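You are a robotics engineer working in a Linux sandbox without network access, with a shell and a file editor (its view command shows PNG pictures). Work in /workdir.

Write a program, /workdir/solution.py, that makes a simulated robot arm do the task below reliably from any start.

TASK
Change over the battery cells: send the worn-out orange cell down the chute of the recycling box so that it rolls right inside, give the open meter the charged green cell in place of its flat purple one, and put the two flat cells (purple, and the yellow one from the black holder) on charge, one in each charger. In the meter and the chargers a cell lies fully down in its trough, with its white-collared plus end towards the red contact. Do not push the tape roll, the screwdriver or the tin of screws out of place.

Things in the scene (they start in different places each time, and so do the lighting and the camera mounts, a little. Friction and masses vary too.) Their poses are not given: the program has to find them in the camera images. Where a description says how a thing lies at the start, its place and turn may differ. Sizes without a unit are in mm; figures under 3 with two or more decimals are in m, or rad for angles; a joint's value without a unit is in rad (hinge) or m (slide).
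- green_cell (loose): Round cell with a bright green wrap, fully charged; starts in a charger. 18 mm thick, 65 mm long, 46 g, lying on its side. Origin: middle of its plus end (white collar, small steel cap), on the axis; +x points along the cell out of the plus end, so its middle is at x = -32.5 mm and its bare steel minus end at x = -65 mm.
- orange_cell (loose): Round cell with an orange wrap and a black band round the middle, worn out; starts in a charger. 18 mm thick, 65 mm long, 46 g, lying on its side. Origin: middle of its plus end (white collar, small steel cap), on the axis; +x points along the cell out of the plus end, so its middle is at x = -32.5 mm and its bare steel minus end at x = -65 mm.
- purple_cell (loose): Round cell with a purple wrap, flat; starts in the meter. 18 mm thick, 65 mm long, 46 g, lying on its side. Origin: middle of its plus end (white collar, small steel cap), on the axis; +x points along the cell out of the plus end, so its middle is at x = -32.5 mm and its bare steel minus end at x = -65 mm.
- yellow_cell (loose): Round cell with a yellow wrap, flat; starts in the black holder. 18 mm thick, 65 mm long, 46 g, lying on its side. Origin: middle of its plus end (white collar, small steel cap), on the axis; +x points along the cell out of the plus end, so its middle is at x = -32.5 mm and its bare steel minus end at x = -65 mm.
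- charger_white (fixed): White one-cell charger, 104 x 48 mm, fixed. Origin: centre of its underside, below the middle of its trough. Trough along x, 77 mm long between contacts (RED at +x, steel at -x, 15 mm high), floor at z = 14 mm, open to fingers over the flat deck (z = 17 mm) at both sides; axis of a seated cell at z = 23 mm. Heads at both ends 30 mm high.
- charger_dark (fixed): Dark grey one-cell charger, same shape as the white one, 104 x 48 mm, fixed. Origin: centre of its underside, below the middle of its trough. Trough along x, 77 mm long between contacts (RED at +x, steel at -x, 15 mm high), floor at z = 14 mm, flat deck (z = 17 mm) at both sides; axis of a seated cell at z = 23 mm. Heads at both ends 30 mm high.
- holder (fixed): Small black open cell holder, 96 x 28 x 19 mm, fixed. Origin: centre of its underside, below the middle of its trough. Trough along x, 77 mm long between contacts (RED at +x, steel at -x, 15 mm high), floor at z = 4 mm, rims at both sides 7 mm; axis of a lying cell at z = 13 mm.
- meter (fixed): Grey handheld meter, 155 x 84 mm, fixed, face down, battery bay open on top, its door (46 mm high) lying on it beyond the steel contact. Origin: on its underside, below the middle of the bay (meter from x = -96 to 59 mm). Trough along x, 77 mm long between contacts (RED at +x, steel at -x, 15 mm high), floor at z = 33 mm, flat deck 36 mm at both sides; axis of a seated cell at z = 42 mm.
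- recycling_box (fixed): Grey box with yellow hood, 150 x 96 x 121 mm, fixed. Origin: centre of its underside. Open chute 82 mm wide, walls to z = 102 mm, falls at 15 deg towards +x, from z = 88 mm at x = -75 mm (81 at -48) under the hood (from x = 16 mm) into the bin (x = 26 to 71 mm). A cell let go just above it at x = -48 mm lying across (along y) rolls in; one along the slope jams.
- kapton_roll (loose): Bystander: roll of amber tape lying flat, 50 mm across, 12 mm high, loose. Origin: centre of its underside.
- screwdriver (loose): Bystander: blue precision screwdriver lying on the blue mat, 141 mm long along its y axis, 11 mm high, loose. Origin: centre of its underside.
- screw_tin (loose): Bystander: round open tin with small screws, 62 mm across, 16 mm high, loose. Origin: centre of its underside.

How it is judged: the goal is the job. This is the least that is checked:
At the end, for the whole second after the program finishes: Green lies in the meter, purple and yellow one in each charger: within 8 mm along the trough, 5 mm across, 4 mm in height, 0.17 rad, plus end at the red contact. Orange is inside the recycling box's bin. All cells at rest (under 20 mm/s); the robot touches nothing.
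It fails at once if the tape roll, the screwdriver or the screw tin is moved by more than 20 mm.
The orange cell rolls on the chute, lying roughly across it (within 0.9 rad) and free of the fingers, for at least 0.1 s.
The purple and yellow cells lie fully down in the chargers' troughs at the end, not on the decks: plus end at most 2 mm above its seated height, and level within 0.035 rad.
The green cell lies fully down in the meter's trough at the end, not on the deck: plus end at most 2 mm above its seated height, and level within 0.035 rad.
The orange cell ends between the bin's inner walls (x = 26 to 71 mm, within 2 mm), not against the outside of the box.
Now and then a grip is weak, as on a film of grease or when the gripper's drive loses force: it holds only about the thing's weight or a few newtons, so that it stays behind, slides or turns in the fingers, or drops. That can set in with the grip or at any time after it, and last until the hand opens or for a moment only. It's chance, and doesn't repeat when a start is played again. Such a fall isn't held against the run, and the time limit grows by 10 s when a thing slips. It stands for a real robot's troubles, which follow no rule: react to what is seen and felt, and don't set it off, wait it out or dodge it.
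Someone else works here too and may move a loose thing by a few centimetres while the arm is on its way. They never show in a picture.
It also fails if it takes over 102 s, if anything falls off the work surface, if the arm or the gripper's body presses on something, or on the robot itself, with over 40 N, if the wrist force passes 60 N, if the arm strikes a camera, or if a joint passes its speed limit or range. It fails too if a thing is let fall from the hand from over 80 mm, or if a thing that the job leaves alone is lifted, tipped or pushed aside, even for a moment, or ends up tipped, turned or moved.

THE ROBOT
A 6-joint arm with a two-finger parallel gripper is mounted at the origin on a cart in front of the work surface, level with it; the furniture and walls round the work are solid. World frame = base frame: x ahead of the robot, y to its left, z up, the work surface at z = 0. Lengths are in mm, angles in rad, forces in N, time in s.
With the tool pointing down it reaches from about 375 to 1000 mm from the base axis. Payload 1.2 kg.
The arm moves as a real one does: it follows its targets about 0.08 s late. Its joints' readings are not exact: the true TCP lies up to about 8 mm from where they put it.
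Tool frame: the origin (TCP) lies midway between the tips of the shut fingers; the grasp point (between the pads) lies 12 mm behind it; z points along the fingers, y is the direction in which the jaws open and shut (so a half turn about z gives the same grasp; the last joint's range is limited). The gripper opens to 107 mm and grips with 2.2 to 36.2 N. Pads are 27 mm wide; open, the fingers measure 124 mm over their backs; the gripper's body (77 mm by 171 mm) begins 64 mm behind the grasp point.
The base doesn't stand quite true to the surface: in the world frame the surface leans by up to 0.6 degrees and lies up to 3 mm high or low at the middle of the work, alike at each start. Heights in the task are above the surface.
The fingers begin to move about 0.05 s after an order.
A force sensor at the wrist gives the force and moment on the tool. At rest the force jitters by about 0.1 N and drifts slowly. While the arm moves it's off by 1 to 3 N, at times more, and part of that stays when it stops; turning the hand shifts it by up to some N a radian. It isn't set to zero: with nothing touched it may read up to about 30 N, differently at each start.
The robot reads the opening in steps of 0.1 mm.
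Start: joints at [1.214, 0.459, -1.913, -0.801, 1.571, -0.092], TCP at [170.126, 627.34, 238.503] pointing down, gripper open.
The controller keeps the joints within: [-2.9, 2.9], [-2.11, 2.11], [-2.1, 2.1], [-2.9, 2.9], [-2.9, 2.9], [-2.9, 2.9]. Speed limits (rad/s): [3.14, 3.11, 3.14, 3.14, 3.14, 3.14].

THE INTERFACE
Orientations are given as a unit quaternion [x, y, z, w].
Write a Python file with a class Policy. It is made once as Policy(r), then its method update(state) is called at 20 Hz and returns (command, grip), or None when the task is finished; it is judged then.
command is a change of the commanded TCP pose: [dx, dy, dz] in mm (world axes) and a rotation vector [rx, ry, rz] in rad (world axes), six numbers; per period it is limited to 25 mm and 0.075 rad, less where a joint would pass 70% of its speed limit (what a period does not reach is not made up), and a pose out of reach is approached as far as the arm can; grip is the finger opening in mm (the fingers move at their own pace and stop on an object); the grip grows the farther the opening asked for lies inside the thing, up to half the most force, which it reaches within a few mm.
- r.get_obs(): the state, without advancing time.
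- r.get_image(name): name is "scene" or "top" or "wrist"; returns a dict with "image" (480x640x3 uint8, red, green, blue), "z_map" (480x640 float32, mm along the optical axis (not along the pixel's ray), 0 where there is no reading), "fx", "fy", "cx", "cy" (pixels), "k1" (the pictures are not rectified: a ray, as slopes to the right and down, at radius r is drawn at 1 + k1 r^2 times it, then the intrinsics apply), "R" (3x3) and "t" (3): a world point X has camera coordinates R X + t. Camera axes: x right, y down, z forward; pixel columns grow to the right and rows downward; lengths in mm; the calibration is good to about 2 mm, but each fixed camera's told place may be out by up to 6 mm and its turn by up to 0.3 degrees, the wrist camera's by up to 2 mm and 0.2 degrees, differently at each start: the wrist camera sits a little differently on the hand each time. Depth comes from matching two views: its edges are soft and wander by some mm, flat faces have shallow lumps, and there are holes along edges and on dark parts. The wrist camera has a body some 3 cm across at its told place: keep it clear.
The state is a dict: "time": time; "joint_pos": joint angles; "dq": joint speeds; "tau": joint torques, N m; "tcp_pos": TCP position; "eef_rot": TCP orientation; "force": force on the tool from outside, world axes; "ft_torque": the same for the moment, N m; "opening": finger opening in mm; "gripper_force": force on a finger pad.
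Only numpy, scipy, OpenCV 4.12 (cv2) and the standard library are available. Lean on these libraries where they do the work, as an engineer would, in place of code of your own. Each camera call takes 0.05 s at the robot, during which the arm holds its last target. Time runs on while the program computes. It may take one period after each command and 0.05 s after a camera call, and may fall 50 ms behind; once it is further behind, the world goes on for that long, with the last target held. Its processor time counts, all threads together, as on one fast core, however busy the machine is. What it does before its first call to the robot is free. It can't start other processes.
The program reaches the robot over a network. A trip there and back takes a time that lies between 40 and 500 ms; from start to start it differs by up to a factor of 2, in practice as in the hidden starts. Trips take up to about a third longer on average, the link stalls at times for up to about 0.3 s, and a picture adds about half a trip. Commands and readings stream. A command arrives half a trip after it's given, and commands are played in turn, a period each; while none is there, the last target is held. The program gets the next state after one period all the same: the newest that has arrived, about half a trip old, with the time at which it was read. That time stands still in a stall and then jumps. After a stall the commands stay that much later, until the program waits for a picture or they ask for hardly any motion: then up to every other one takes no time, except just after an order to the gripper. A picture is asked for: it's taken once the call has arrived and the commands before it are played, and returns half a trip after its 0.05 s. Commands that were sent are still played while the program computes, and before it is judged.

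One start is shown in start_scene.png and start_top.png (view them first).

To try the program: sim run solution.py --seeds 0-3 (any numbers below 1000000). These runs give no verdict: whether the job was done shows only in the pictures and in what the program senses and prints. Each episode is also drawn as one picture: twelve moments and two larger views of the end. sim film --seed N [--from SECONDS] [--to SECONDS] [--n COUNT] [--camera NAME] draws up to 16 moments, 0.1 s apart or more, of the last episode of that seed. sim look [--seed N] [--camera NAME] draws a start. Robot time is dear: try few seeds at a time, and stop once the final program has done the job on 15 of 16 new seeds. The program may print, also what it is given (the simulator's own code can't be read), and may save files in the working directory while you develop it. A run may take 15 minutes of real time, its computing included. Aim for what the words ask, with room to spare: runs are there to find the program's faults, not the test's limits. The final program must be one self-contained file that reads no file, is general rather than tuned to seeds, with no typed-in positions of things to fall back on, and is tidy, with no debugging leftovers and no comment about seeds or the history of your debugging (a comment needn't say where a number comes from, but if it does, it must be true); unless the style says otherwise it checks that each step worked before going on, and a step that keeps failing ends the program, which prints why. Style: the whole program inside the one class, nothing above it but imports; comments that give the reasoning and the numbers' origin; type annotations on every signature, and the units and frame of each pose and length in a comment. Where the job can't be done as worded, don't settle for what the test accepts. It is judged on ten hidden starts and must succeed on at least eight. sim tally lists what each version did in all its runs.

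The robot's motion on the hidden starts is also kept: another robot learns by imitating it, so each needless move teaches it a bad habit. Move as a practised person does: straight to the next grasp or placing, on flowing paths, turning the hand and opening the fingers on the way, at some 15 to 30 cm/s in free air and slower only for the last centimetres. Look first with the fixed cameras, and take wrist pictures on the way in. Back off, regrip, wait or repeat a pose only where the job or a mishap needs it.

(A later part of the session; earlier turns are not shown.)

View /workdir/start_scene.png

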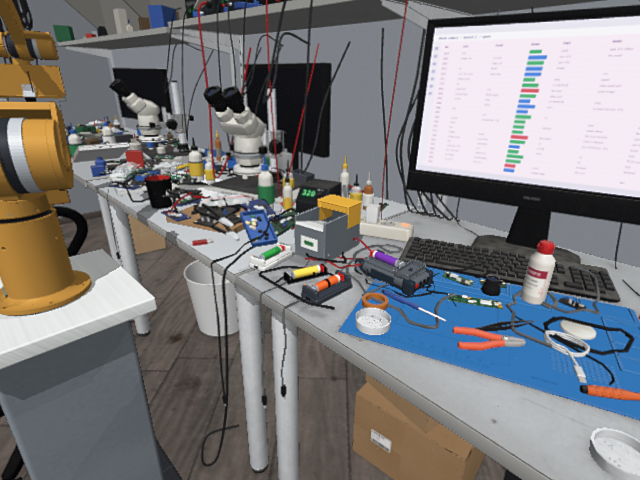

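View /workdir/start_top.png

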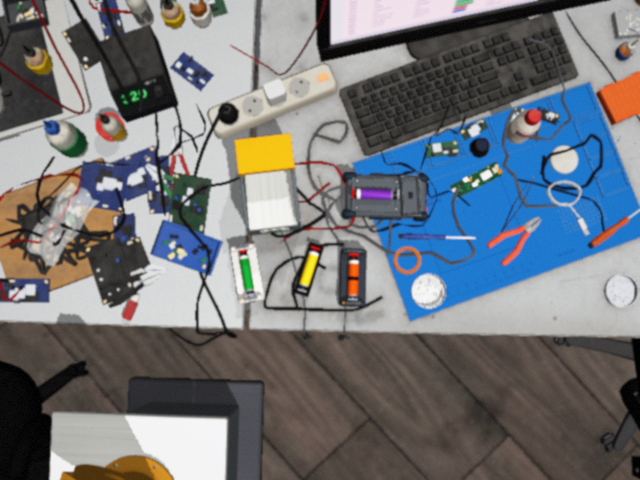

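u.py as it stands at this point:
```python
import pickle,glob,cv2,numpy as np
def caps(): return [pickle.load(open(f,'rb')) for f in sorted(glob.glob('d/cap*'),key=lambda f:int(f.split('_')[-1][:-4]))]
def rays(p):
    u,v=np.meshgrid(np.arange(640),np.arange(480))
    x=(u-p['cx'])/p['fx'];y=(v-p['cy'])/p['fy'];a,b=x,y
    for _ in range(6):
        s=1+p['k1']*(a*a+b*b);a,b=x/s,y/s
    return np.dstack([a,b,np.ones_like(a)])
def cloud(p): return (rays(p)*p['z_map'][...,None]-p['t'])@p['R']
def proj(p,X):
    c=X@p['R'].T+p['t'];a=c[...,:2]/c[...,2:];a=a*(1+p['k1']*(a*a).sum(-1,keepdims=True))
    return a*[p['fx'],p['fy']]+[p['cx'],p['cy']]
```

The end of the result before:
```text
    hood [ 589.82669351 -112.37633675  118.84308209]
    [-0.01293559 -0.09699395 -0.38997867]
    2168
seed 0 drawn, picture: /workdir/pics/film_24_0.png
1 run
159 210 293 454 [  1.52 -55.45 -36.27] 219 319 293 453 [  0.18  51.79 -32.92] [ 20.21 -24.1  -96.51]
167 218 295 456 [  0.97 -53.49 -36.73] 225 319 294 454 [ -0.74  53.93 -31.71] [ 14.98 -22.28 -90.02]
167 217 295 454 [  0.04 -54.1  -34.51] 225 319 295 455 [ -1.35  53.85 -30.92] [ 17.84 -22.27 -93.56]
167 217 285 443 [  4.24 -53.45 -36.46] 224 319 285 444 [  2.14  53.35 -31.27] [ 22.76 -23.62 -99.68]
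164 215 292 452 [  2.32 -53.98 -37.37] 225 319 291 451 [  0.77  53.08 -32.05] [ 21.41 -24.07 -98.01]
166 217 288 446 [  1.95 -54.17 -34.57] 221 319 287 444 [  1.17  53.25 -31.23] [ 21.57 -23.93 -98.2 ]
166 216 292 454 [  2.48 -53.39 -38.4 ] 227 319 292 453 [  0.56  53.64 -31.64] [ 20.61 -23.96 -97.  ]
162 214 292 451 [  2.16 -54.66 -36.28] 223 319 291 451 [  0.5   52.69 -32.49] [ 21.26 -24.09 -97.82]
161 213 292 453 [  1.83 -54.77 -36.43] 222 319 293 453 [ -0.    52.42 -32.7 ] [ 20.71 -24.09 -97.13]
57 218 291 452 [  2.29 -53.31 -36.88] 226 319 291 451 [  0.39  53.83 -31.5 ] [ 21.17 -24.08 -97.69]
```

```bash
cd /workdir; cat > t4.py <<'E'
from u import *
from scipy.spatial.transform import Rotation as Rot
pics,log=pickle.load(open('d/ex_2168.pkl','rb'))
V=np.full((2,800,800,3),255,np.uint8);ims=[]
for p in pics[2:]:
    o=p['obs'];X=((cloud(p)-o['tcp_pos'])@Rot.from_quat(o['eef_rot']).as_matrix()).reshape(-1,3);c=p['image'].reshape(-1,3)[:,::-1]
    k=(np.abs(X[:,:2]).max(1)<120)&(X[:,2]<10)&(X[:,2]>-250)&(p['z_map'].ravel()>0)
    if p['tag']=='w':k&=np.random.rand(len(k))<.2
    if p['tag']=='s':
        u,v=proj(p,o['tcp_pos']+[0,0,110]).astype(int);ims.append(cv2.resize(p['image'][max(v-130,0):max(v-130,0)+260,u-130:u+130,::-1],(533,533),interpolation=cv2.INTER_CUBIC))
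    for i in (0,1):
        for x,cc in zip(X[k],c[k]): cv2.circle(V[i],(int(400+3*x[i]),int(760+3*x[2])),1,tuple(map(int,cc)),-1)
for i in (0,1):
    for a in range(-120,121,20): cv2.line(V[i],(400+3*a,0),(400+3*a,800),(0,0,255) if a==0 else (200,200,255))
    for a in range(0,250,20): cv2.line(V[i],(0,760-3*a),(800,760-3*a),(200,200,255))
cv2.imwrite('a.png',np.vstack([np.hstack(V)[:,:1599],np.hstack(ims)]))
E
python3 t4.py
```

View /workdir/a.png

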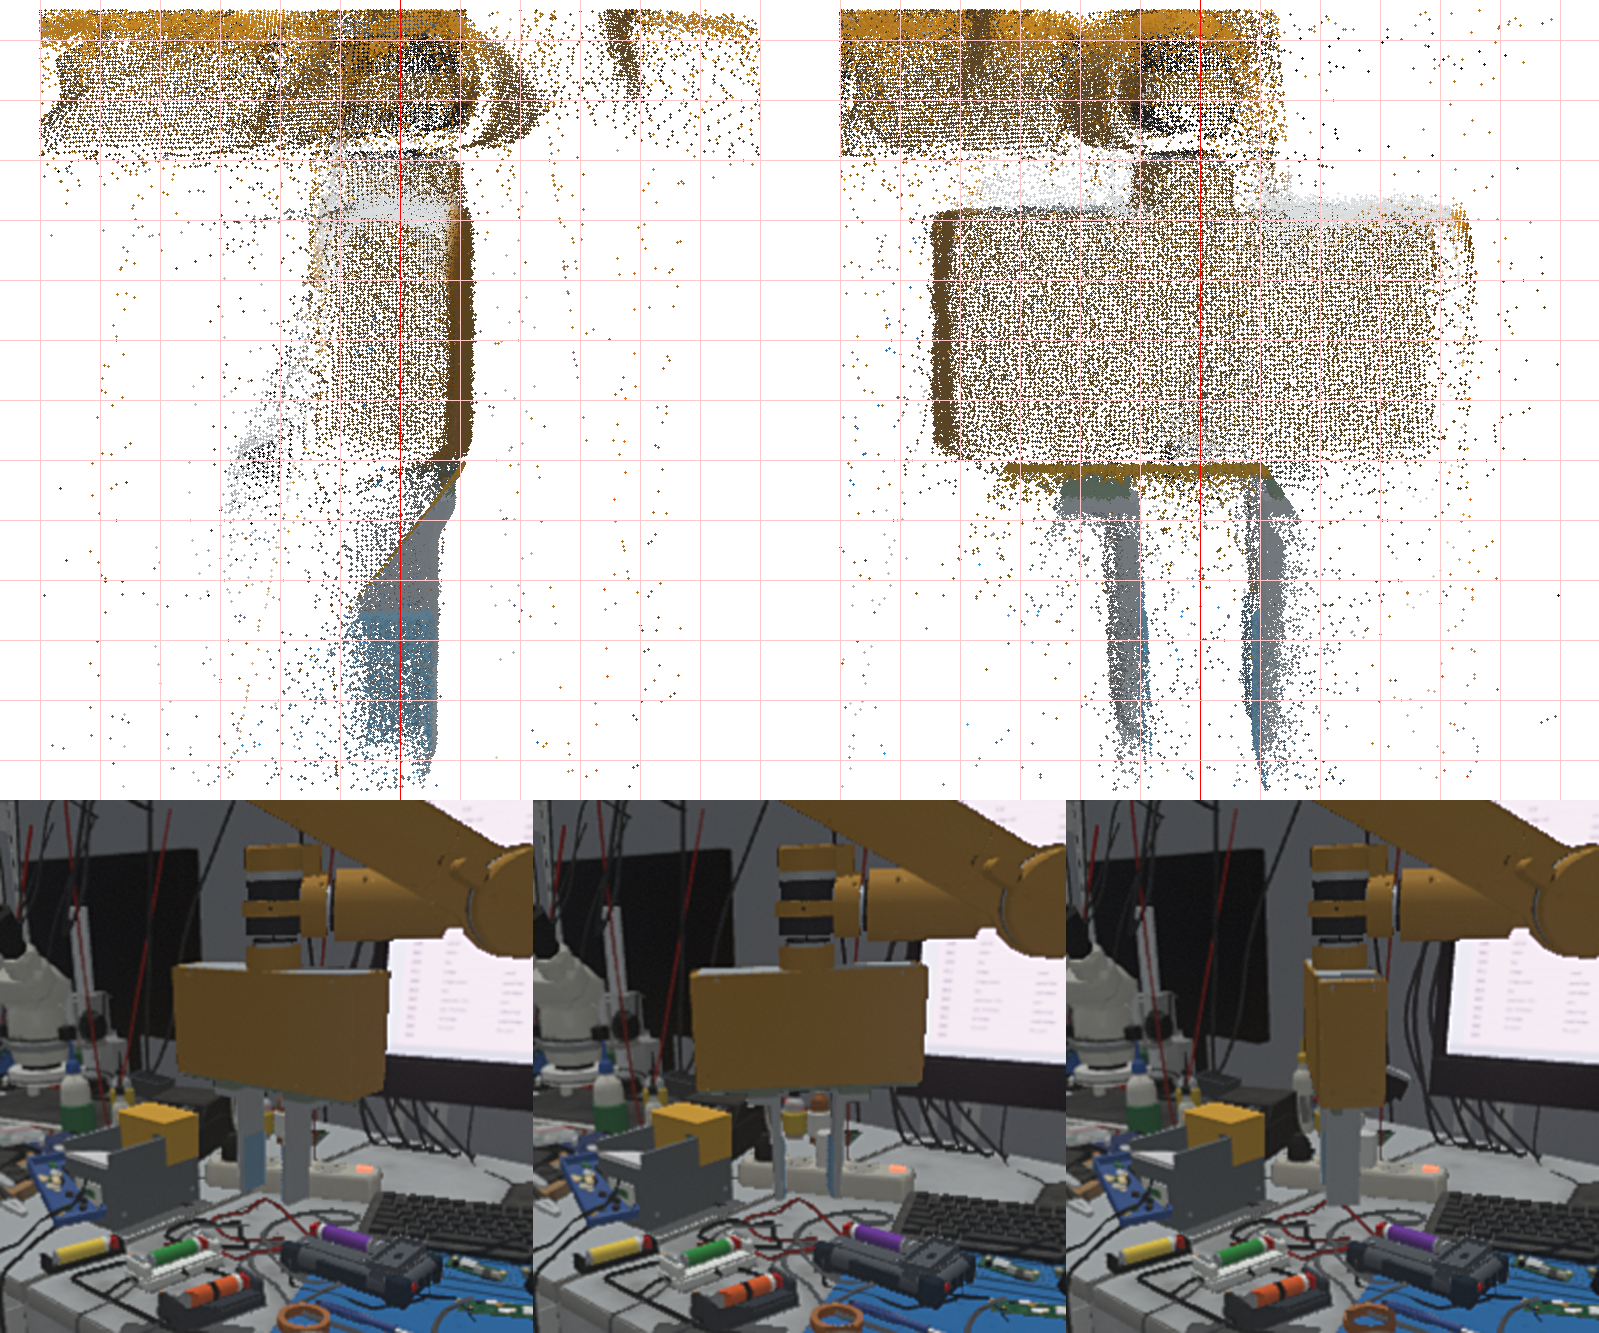

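```bash
cd /workdir; cat > t5.py <<'E'
from u import *
pics,log=pickle.load(open('d/ex_1962.pkl','rb'))
P={p['tag']:p for p in pics}
C={'orange':(401.04,-386.07,2.924-np.pi),'purple':(556.88,-435.95,1.605),'green':(438.23,-293.45,2.994-np.pi),'yellow':(386.9,-192.96,2.918-np.pi),'hood':(548,-112,0)}
rows=[]
for n,(x,y,a) in C.items():
    p=P[n+('150' if n=='hood' else '55')];X=cloud(p)[p['z_map']>0];c=p['image'][p['z_map']>0][:,::-1]
    k=X[:,2]<(130 if n=='hood' else 55);X,c=X[k],c[k]
    L=(X[:,:2]-[x,y])@np.array([[np.cos(a),-np.sin(a)],[np.sin(a),np.cos(a)]])
    i=((60-L[:,1])*2).astype(int);j=((L[:,0]+110)*2).astype(int);k=(i>=0)&(i<240)&(j>=0)&(j<400)
    H=np.full((240,400),-20.);I=np.zeros((240,400,3),np.uint8);o=np.argsort(X[k,2]);H[i[k][o],j[k][o]]=X[k,2][o];I[i[k][o],j[k][o]]=c[k][o]
    print(n);print(' y',*[f'{60-r/2:.0f}:{np.median(H[r,205:235]):.0f}' for r in range(10,230,4)]);print(' x',*[f'{r/2-110:.0f}:{np.median(H[114:126,r]):.0f}' for r in range(0,400,4)])
    h=cv2.applyColorMap(np.clip((H+10)/(140 if n=='hood' else 60)*255,0,255).astype(np.uint8),cv2.COLORMAP_TURBO)
    r=cv2.resize(np.hstack([I,h]),None,fx=1.6,fy=1.6);rows.append(r)
cv2.imwrite('a.png',np.vstack(rows))
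for n in list(C)[:4]:
  for t in ('55','up'):
    p=P[n+t];x,y,a=C[n]
    if t=='up':continue
    z={'purple':45,'yellow':18.5}.get(n,28)
    s=np.arange(-40,41,1.);uv=proj(p,np.c_[x+s*np.cos(a),y+s*np.sin(a),s*0+z]).round().astype(int)
    print(n,*[f'{q:.0f}:{tuple(map(int,p["image"][v,u]))}' for q,(u,v) in zip(s,uv) if abs(q)>24])
E
python3 t5.py
```

View /workdir/a.png

```text
orange
 y 55:-4 53:-4 51:-4 49:-4 47:-4 45:-4 43:-4 41:-4 39:-4 37:-4 35:-4 33:-4 31:-4 29:-4 27:-20 25:-20 23:8 21:13 19:13 17:13 15:13 13:13 11:-3 9:21 7:26 5:27 3:28 1:28 -1:28 -3:27 -5:26 -7:24 -9:15 -11:13 -13:13 -15:13 -17:13 -19:14 -21:12 -23:2 -25:-4 -27:-4 -29:-3 -31:-4 -33:-4 -35:-4 -37:-4 -39:-4 -41:-4 -43:-3 -45:-3 -47:-4 -49:-4 -51:-4 -53:-4
 x -110:-20 -108:-20 -106:-20 -104:-20 -102:-20 -100:-20 -98:-20 -96:-20 -94:-3 -92:-2 -90:-0 -88:-1 -86:-1 -84:-1 -82:-1 -80:0 -78:0 -76:-1 -74:-1 -72:-2 -70:-2 -68:-3 -66:-3 -64:-3 -62:-2 -60:-3 -58:2 -56:3 -54:-0 -52:10 -50:26 -48:28 -46:28 -44:27 -42:24 -40:25 -38:20 -36:16 -34:12 -32:13 -30:28 -28:28 -26:28 -24:28 -22:28 -20:28 -18:28 -16:28 -14:28 -12:28 -10:28 -8:28 -6:28 -4:28 -2:4 0:28 2:29 4:28 6:28 8:28 10:28 12:28 14:28 16:28 18:28 20:28 22:28 24:27 26:28 28:4 30:-20 32:-20 34:-20 36:-20 38:-20 40:-20 42:-20 44:-20 46:-20 48:-20 50:-20 52:-20 54:-20 56:-20 58:-20 60:-20 62:-20 64:-20 66:-20 68:-20 70:-20 72:-20 74:-20 76:-20 78:-20 80:-20 82:-20 84:-20 86:-20 88:-20
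purple
 y 55:-2 53:-1 51:-2 49:-20 47:-20 45:-20 43:-20 41:-20 39:23 37:24 35:-20 33:27 31:-20 29:31 27:31 25:31 23:30 21:31 19:31 17:31 15:30 13:30 11:32 9:37 7:42 5:44 3:45 1:46 -1:45 -3:45 -5:43 -7:41 -9:31 -11:30 -13:30 -15:31 -17:31 -19:31 -21:31 -23:30 -25:-20 -27:-20 -29:-20 -31:-20 -33:-20 -35:25 -37:24 -39:21 -41:-5 -43:-0 -45:-2 -47:-2 -49:-2 -51:-2 -53:-2
 x -110:2 -108:1 -106:0 -104:-1 -102:-2 -100:-11 -98:-20 -96:-20 -94:-20 -92:14 -90:19 -88:-20 -86:26 -84:26 -82:27 -80:28 -78:33 -76:38 -74:36 -72:32 -70:32 -68:32 -66:33 -64:33 -62:34 -60:34 -58:33 -56:33 -54:32 -52:33 -50:33 -48:36 -46:40 -44:31 -42:31 -40:38 -38:42 -36:37 -34:31 -32:34 -30:44 -28:45 -26:45 -24:45 -22:45 -20:45 -18:45 -16:45 -14:45 -12:45 -10:45 -8:45 -6:45 -4:45 -2:45 0:45 2:45 4:46 6:46 8:46 10:45 12:45 14:45 16:45 18:45 20:45 22:45 24:45 26:45 28:45 30:45 32:42 34:38 36:34 38:31 40:32 42:42 44:-20 46:-20 48:29 50:27 52:25 54:-20 56:-20 58:-20 60:-20 62:-10 64:2 66:-20 68:-20 70:-5 72:-6 74:-6 76:-5 78:-2 80:-3 82:-4 84:-4 86:-5 88:-20
green
 y 55:-4 53:-4 51:-3 49:-4 47:-4 45:-4 43:-4 41:-3 39:-4 37:-4 35:-4 33:-4 31:-4 29:-3 27:-1 25:4 23:9 21:13 19:13 17:13 15:13 13:13 11:15 9:22 7:25 5:27 3:27 1:28 -1:28 -3:27 -5:26 -7:23 -9:14 -11:13 -13:14 -15:14 -17:13 -19:14 -21:12 -23:7 -25:-2 -27:-4 -29:-4 -31:-4 -33:-4 -35:-4 -37:-4 -39:-4 -41:-4 -43:-4 -45:-4 -47:-4 -49:-3 -51:-4 -53:-4
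 x -110:-20 -108:-3 -106:-2 -104:-3 -102:-3 -100:-3 -98:-3 -96:1 -94:3 -92:2 -90:2 -88:2 -86:3 -84:2 -82:3 -80:1 -78:-2 -76:-3 -74:-2 -72:-3 -70:-3 -68:-3 -66:-3 -64:-3 -62:-3 -60:-3 -58:-3 -56:-2 -54:-2 -52:5 -50:25 -48:27 -46:27 -44:27 -42:25 -40:25 -38:22 -36:17 -34:14 -32:13 -30:28 -28:28 -26:28 -24:28 -22:28 -20:28 -18:28 -16:28 -14:28 -12:28 -10:28 -8:28 -6:28 -4:28 -2:28 0:28 2:28 4:28 6:28 8:27 10:27 12:28 14:28 16:4 18:28 20:28 22:28 24:27 26:27 28:28 30:28 32:26 34:-20 36:-20 38:-20 40:-20 42:-20 44:-20 46:-20 48:-20 50:-20 52:-20 54:-20 56:-20 58:-20 60:-20 62:-20 64:-20 66:-20 68:-20 70:-20 72:-20 74:-20 76:-20 78:-20 80:-20 82:-20 84:-20 86:-20 88:-20
yellow
 y 55:-3 53:-3 51:-4 49:-3 47:-3 45:-3 43:-3 41:-3 39:-3 37:-3 35:-3 33:-3 31:-3 29:-4 27:-3 25:-3 23:-3 21:-3 19:-3 17:-3 15:-0 13:-20 11:-20 9:10 7:15 5:17 3:18 1:19 -1:19 -3:18 -5:17 -7:14 -9:-8 -11:4 -13:-2 -15:-3 -17:-3 -19:-3 -21:-3 -23:-3 -25:-3 -27:-3 -29:-3 -31:-3 -33:-2 -35:3 -37:3 -39:0 -41:-2 -43:-3 -45:-3 -47:-3 -49:-3 -51:-3 -53:-3
 x -110:-20 -108:-20 -106:-20 -104:-20 -102:-20 -100:-20 -98:-20 -96:-20 -94:-20 -92:-20 -90:-20 -88:-20 -86:-20 -84:-20 -82:-20 -80:-10 -78:-3 -76:-2 -74:-3 -72:-2 -70:-3 -68:-3 -66:-3 -64:-2 -62:-3 -60:-2 -58:-3 -56:-3 -54:-3 -52:-3 -50:-3 -48:-3 -46:0 -44:14 -42:16 -40:15 -38:16 -36:15 -34:8 -32:12 -30:18 -28:19 -26:19 -24:19 -22:19 -20:19 -18:19 -16:19 -14:19 -12:18 -10:19 -8:19 -6:18 -4:19 -2:19 0:18 2:18 4:18 6:18 8:19 10:18 12:18 14:19 16:19 18:19 20:19 22:18 24:18 26:-20 28:-1 30:-20 32:-20 34:-20 36:-20 38:-20 40:-20 42:-20 44:-20 46:-20 48:-20 50:-20 52:-20 54:-20 56:-20 58:-20 60:-20 62:-20 64:-20 66:-20 68:-20 70:-20 72:-20 74:-20 76:-20 78:-20 80:-20 82:-20 84:-20 86:-20 88:-20
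hood
 y 55:-20 53:-20 51:-20 49:-20 47:-20 45:96 43:97 41:95 39:61 37:61 35:60 33:60 31:60 29:59 27:60 25:62 23:61 21:59 19:61 17:61 15:61 13:59 11:60 9:60 7:59 5:60 3:60 1:60 -1:60 -3:60 -5:60 -7:60 -9:61 -11:61 -13:61 -15:60 -17:60 -19:60 -21:60 -23:60 -25:60 -27:61 -29:61 -31:61 -33:61 -35:61 -37:-20 -39:-20 -41:90 -43:97 -45:97 -47:94 -49:-5 -51:-5 -53:-5
 x -110:25 -108:-20 -106:28 -104:-20 -102:-20 -100:-20 -98:-20 -96:-20 -94:-20 -92:-20 -90:-20 -88:-20 -86:-20 -84:29 -82:83 -80:83 -78:82 -76:81 -74:81 -72:80 -70:80 -68:80 -66:79 -64:79 -62:78 -60:78 -58:77 -56:76 -54:75 -52:75 -50:74 -48:74 -46:73 -44:72 -42:72 -40:72 -38:71 -36:70 -34:70 -32:69 -30:69 -28:69 -26:68 -24:67 -22:67 -20:66 -18:66 -16:65 -14:64 -12:64 -10:63 -8:62 -6:62 -4:61 -2:61 0:61 2:60 4:59 6:59 8:116 10:115 12:116 14:116 16:116 18:116 20:116 22:116 24:117 26:116 28:117 30:116 32:117 34:116 36:116 38:117 40:117 42:116 44:116 46:116 48:116 50:48 52:116 54:116 56:116 58:116 60:116 62:116 64:115 66:47 68:-20 70:-20 72:-20 74:-20 76:-20 78:-20 80:-20 82:-20 84:-20 86:-20 88:-20
orange -40:(140, 146, 150) -39:(137, 144, 148) -38:(142, 147, 152) -37:(130, 136, 141) -36:(132, 137, 142) -35:(137, 142, 147) -34:(41, 43, 47) -33:(129, 136, 140) -32:(127, 132, 135) -31:(140, 147, 151) -30:(141, 146, 151) -29:(130, 131, 133) -28:(182, 88, 9) -27:(180, 89, 16) -26:(180, 89, 16) -25:(179, 89, 15) 25:(177, 86, 10) 26:(178, 84, 6) 27:(184, 168, 160) 28:(166, 170, 167) 29:(255, 255, 255) 30:(255, 255, 255) 31:(216, 227, 227) 32:(100, 136, 159) 33:(95, 134, 155) 34:(88, 132, 153) 35:(99, 138, 160) 36:(101, 140, 163) 37:(93, 129, 149) 38:(92, 127, 147) 39:(92, 128, 148) 40:(91, 127, 147)
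purple -40:(178, 188, 194) -39:(172, 179, 184) -38:(220, 225, 232) -37:(246, 252, 255) -36:(221, 227, 232) -35:(234, 240, 245) -34:(208, 214, 219) -33:(209, 215, 220) -32:(209, 216, 220) -31:(150, 157, 162) -30:(217, 224, 229) -29:(240, 247, 251) -28:(172, 142, 211) -27:(204, 133, 249) -26:(203, 134, 247) -25:(203, 133, 246) 25:(118, 67, 157) 26:(117, 67, 157) 27:(112, 54, 155) 28:(197, 207, 195) 29:(193, 196, 194) 30:(191, 197, 194) 31:(191, 195, 192) 32:(190, 194, 191) 33:(149, 172, 173) 34:(166, 24, 20) 35:(165, 27, 22) 36:(162, 24, 19) 37:(162, 25, 20) 38:(162, 26, 21) 39:(170, 28, 27) 40:(164, 24, 25)
green -40:(145, 152, 158) -39:(132, 138, 141) -38:(136, 143, 147) -37:(131, 135, 142) -36:(131, 136, 139) -35:(132, 136, 140) -34:(133, 138, 143) -33:(127, 132, 136) -32:(125, 130, 134) -31:(135, 141, 145) -30:(139, 145, 150) -29:(142, 135, 150) -28:(20, 134, 54) -27:(26, 132, 58) -26:(25, 132, 58) -25:(26, 132, 59) 25:(22, 128, 56) 26:(24, 129, 57) 27:(188, 181, 185) 28:(255, 255, 255) 29:(255, 255, 255) 30:(255, 255, 255) 31:(255, 255, 255) 32:(255, 255, 255) 33:(212, 21, 17) 34:(213, 24, 20) 35:(214, 25, 22) 36:(201, 26, 21) 37:(243, 32, 29) 38:(211, 17, 13) 39:(255, 74, 69) 40:(242, 0, 0)
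yellow -40:(33, 36, 39) -39:(7, 6, 6) -38:(126, 132, 136) -37:(129, 135, 139) -36:(116, 121, 125) -35:(129, 134, 138) -34:(119, 124, 128) -33:(117, 122, 125) -32:(111, 118, 122) -31:(115, 120, 123) -30:(123, 130, 133) -29:(113, 120, 136) -28:(168, 153, 30) -27:(167, 152, 29) -26:(167, 153, 30) -25:(168, 152, 29) 25:(165, 149, 23) 26:(164, 149, 23) 27:(167, 170, 176) 28:(163, 166, 163) 29:(163, 167, 163) 30:(134, 146, 150) 31:(133, 148, 152) 32:(142, 157, 164) 33:(83, 119, 139) 34:(81, 118, 137) 35:(90, 126, 148) 36:(89, 126, 148) 37:(81, 114, 133) 38:(81, 114, 134) 39:(82, 114, 134) 40:(81, 114, 133)
```

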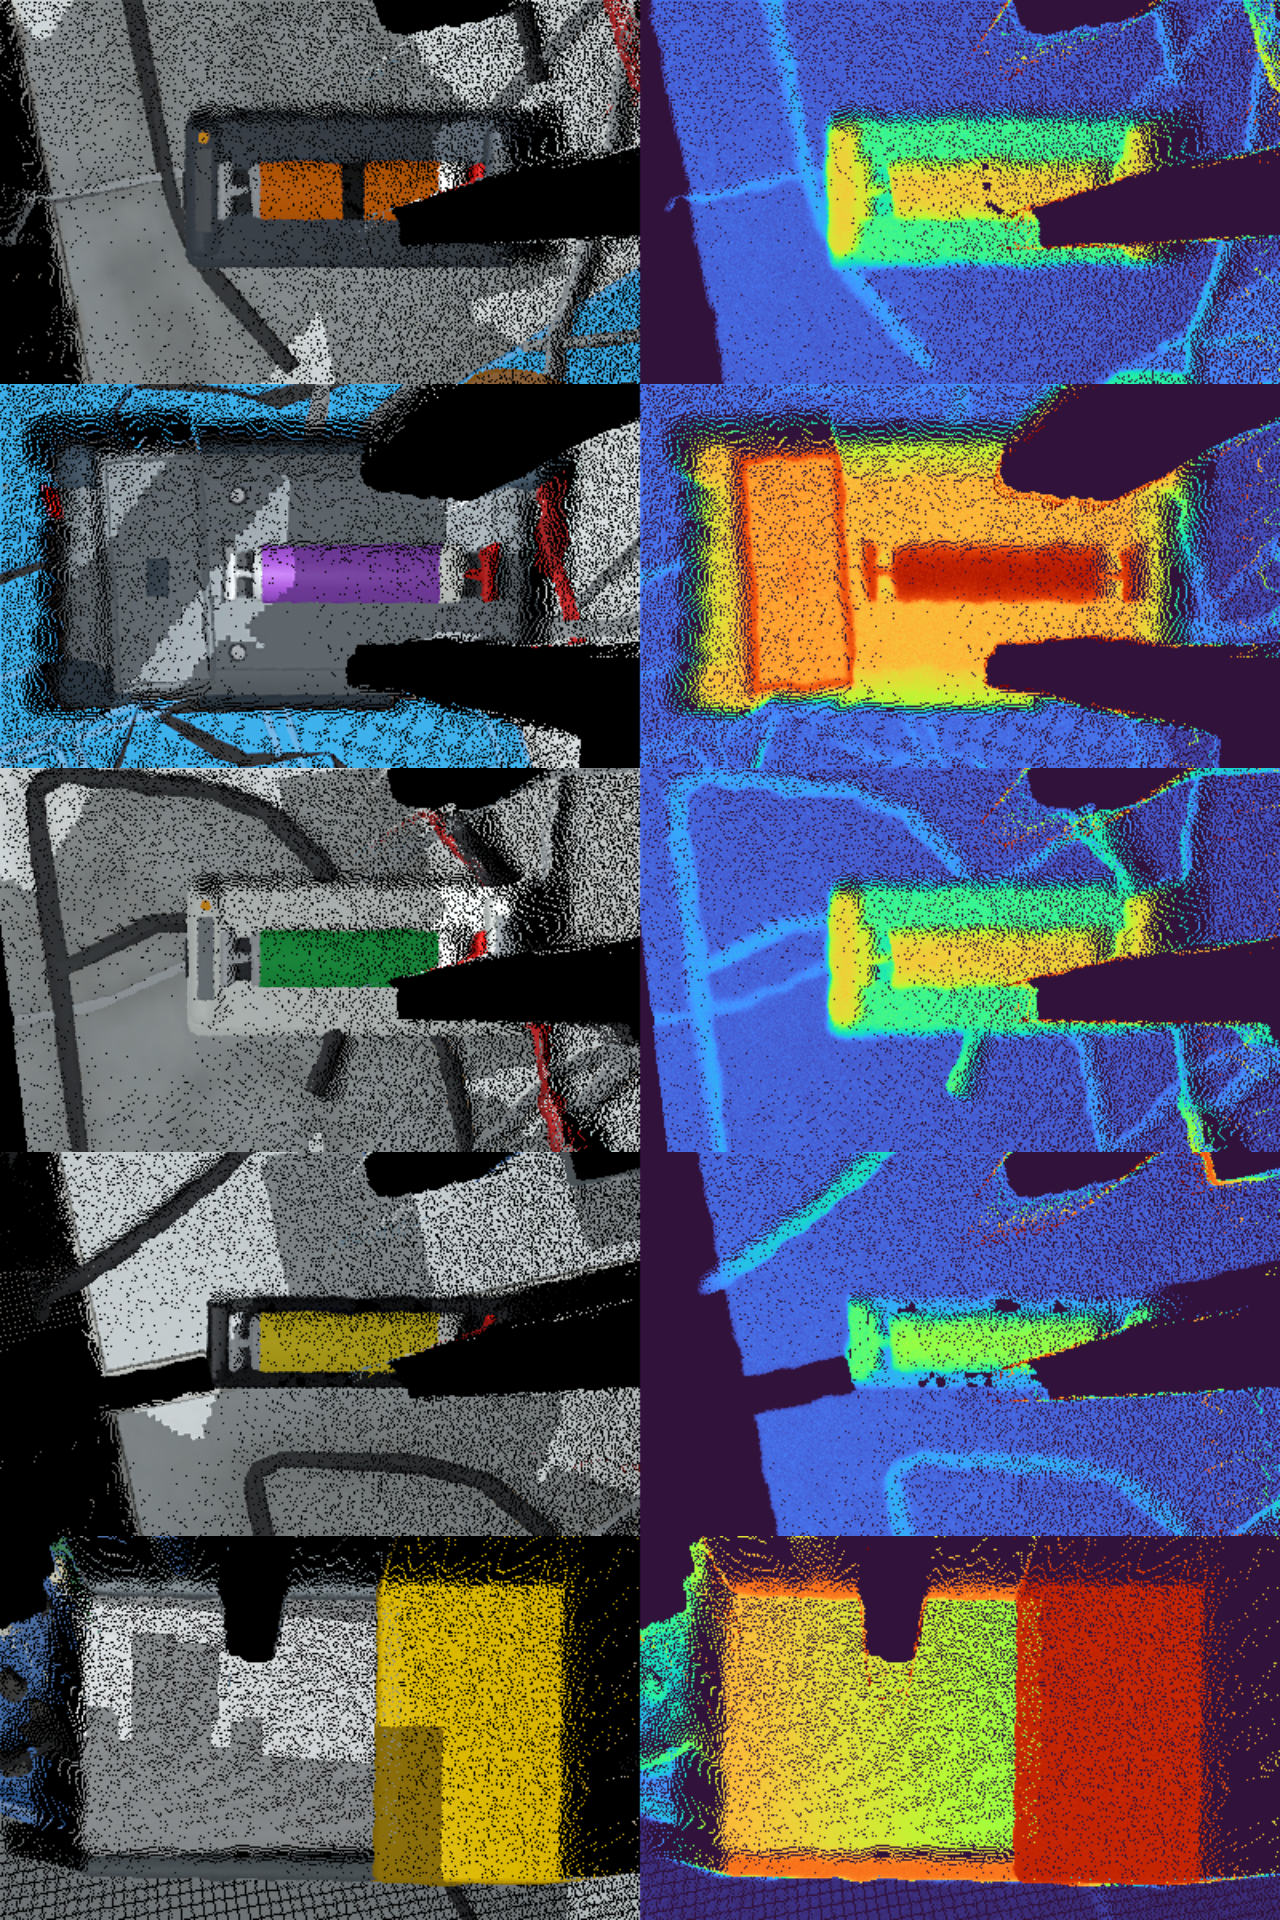

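```bash
cd /workdir; cat > t6.py <<'E'
from u import *
np.set_printoptions(suppress=True,precision=0,linewidth=170)
V=[]
for d in caps()[:2]:
  im=np.full((900,600,3),255,np.uint8)
  for n in('top','scene'):
    p=d[n];X=cloud(p);ok=p['z_map']>0
    for z0,col in((200,(255,0,0)),(300,(0,160,0)),(400,(0,0,255))):
        k=ok&(X[...,2]>z0)&(X[...,2]<z0+60)
        for x,y,z in X[k]:
            if 400<x<1000 and -700<y<200: im[int(200-y),int(x-400)]=col if n=='scene' else np.array(col)//2+100
  for a in range(0,900,50): cv2.line(im,(0,a),(600,a),(220,220,220));cv2.line(im,(a,0),(a,900),(220,220,220));cv2.putText(im,str(200-a),(0,a),0,.4,0);cv2.putText(im,str(400+a),(a,10),0,.4,0)
  V.append(im)
cv2.imwrite('a.png',cv2.resize(np.hstack(V),None,fx=1.5,fy=1.5))
E
python3 t6.py
```

View /workdir/a.png

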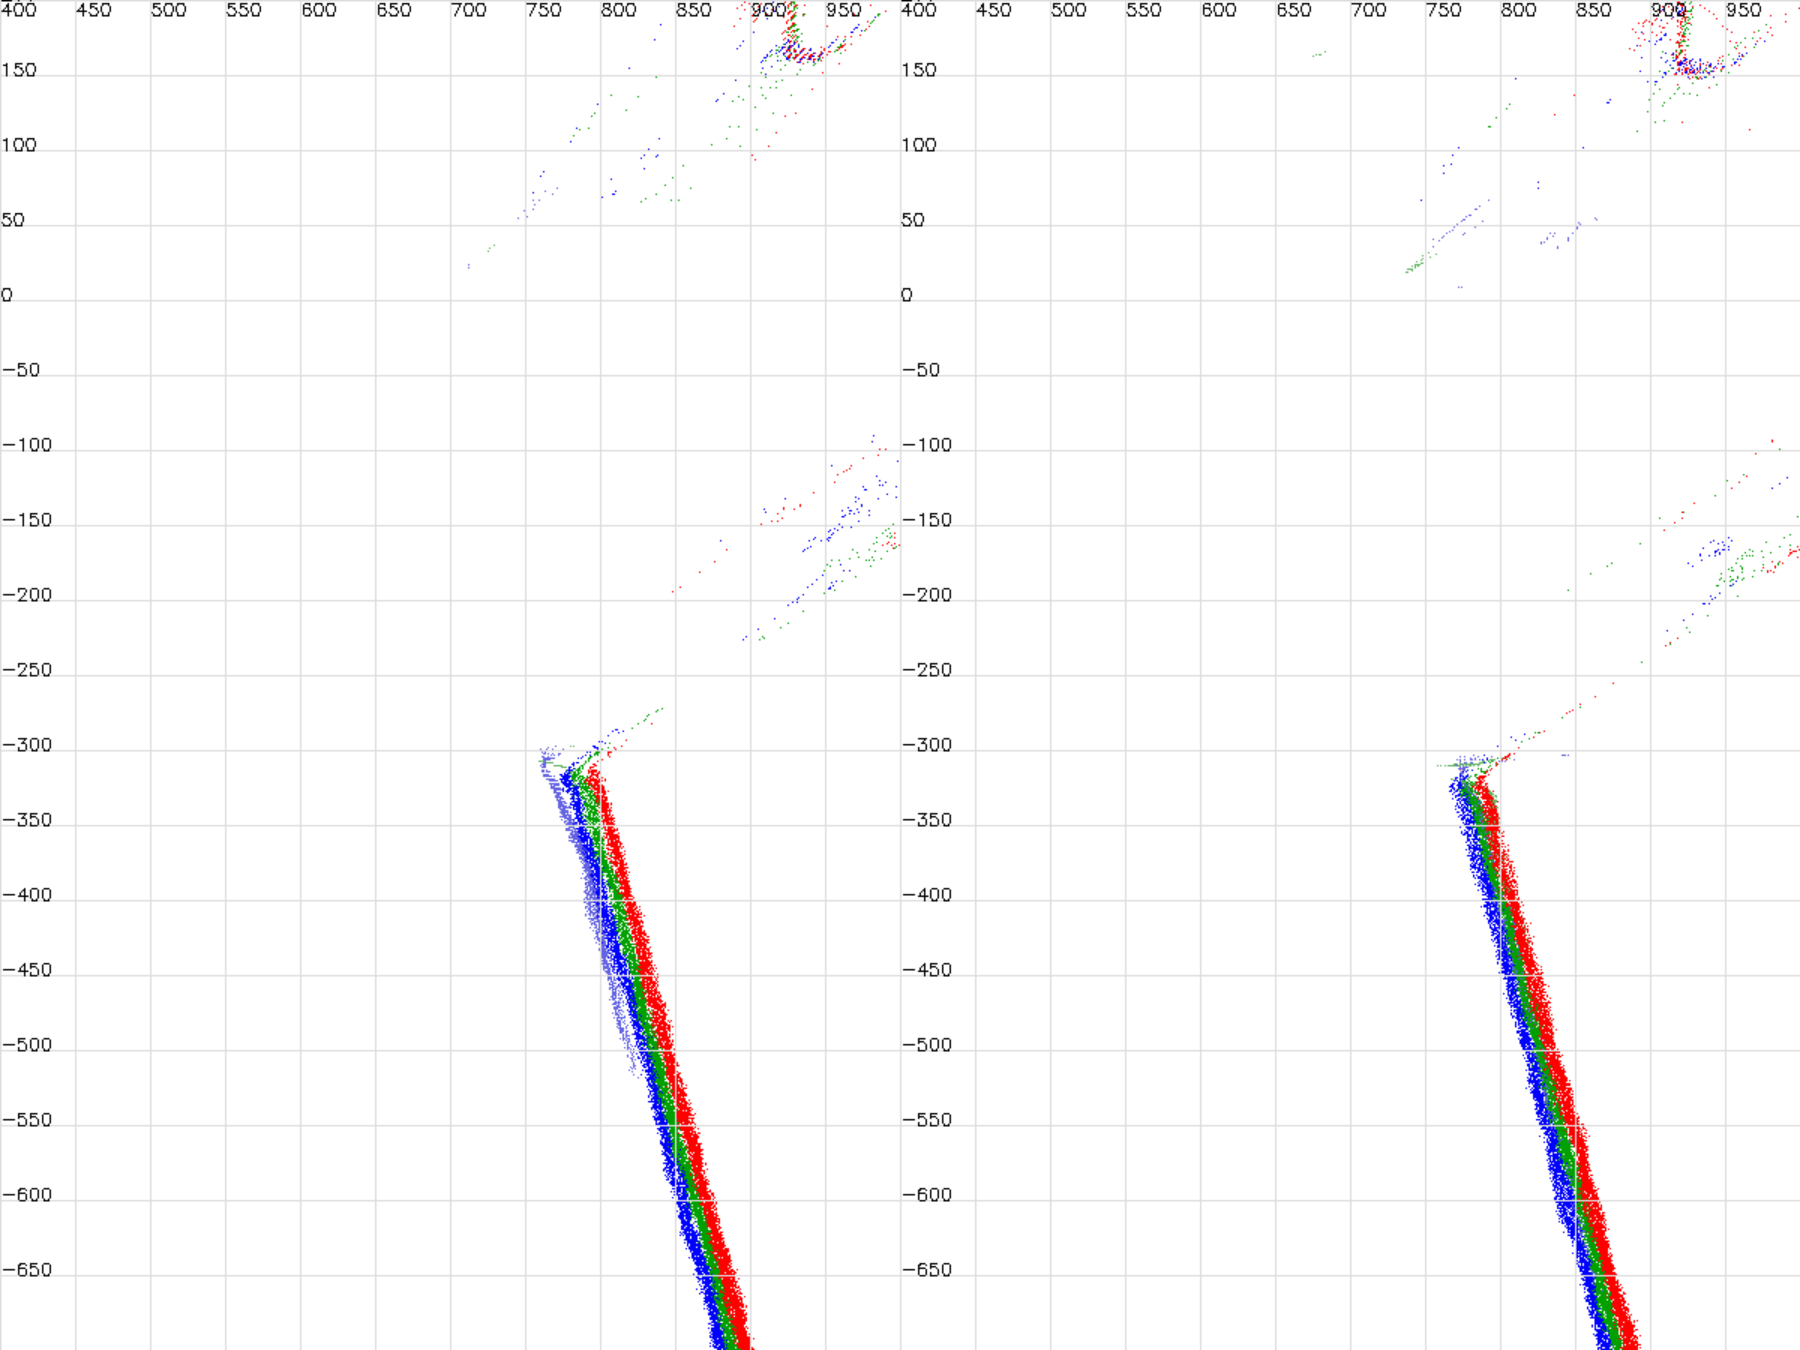

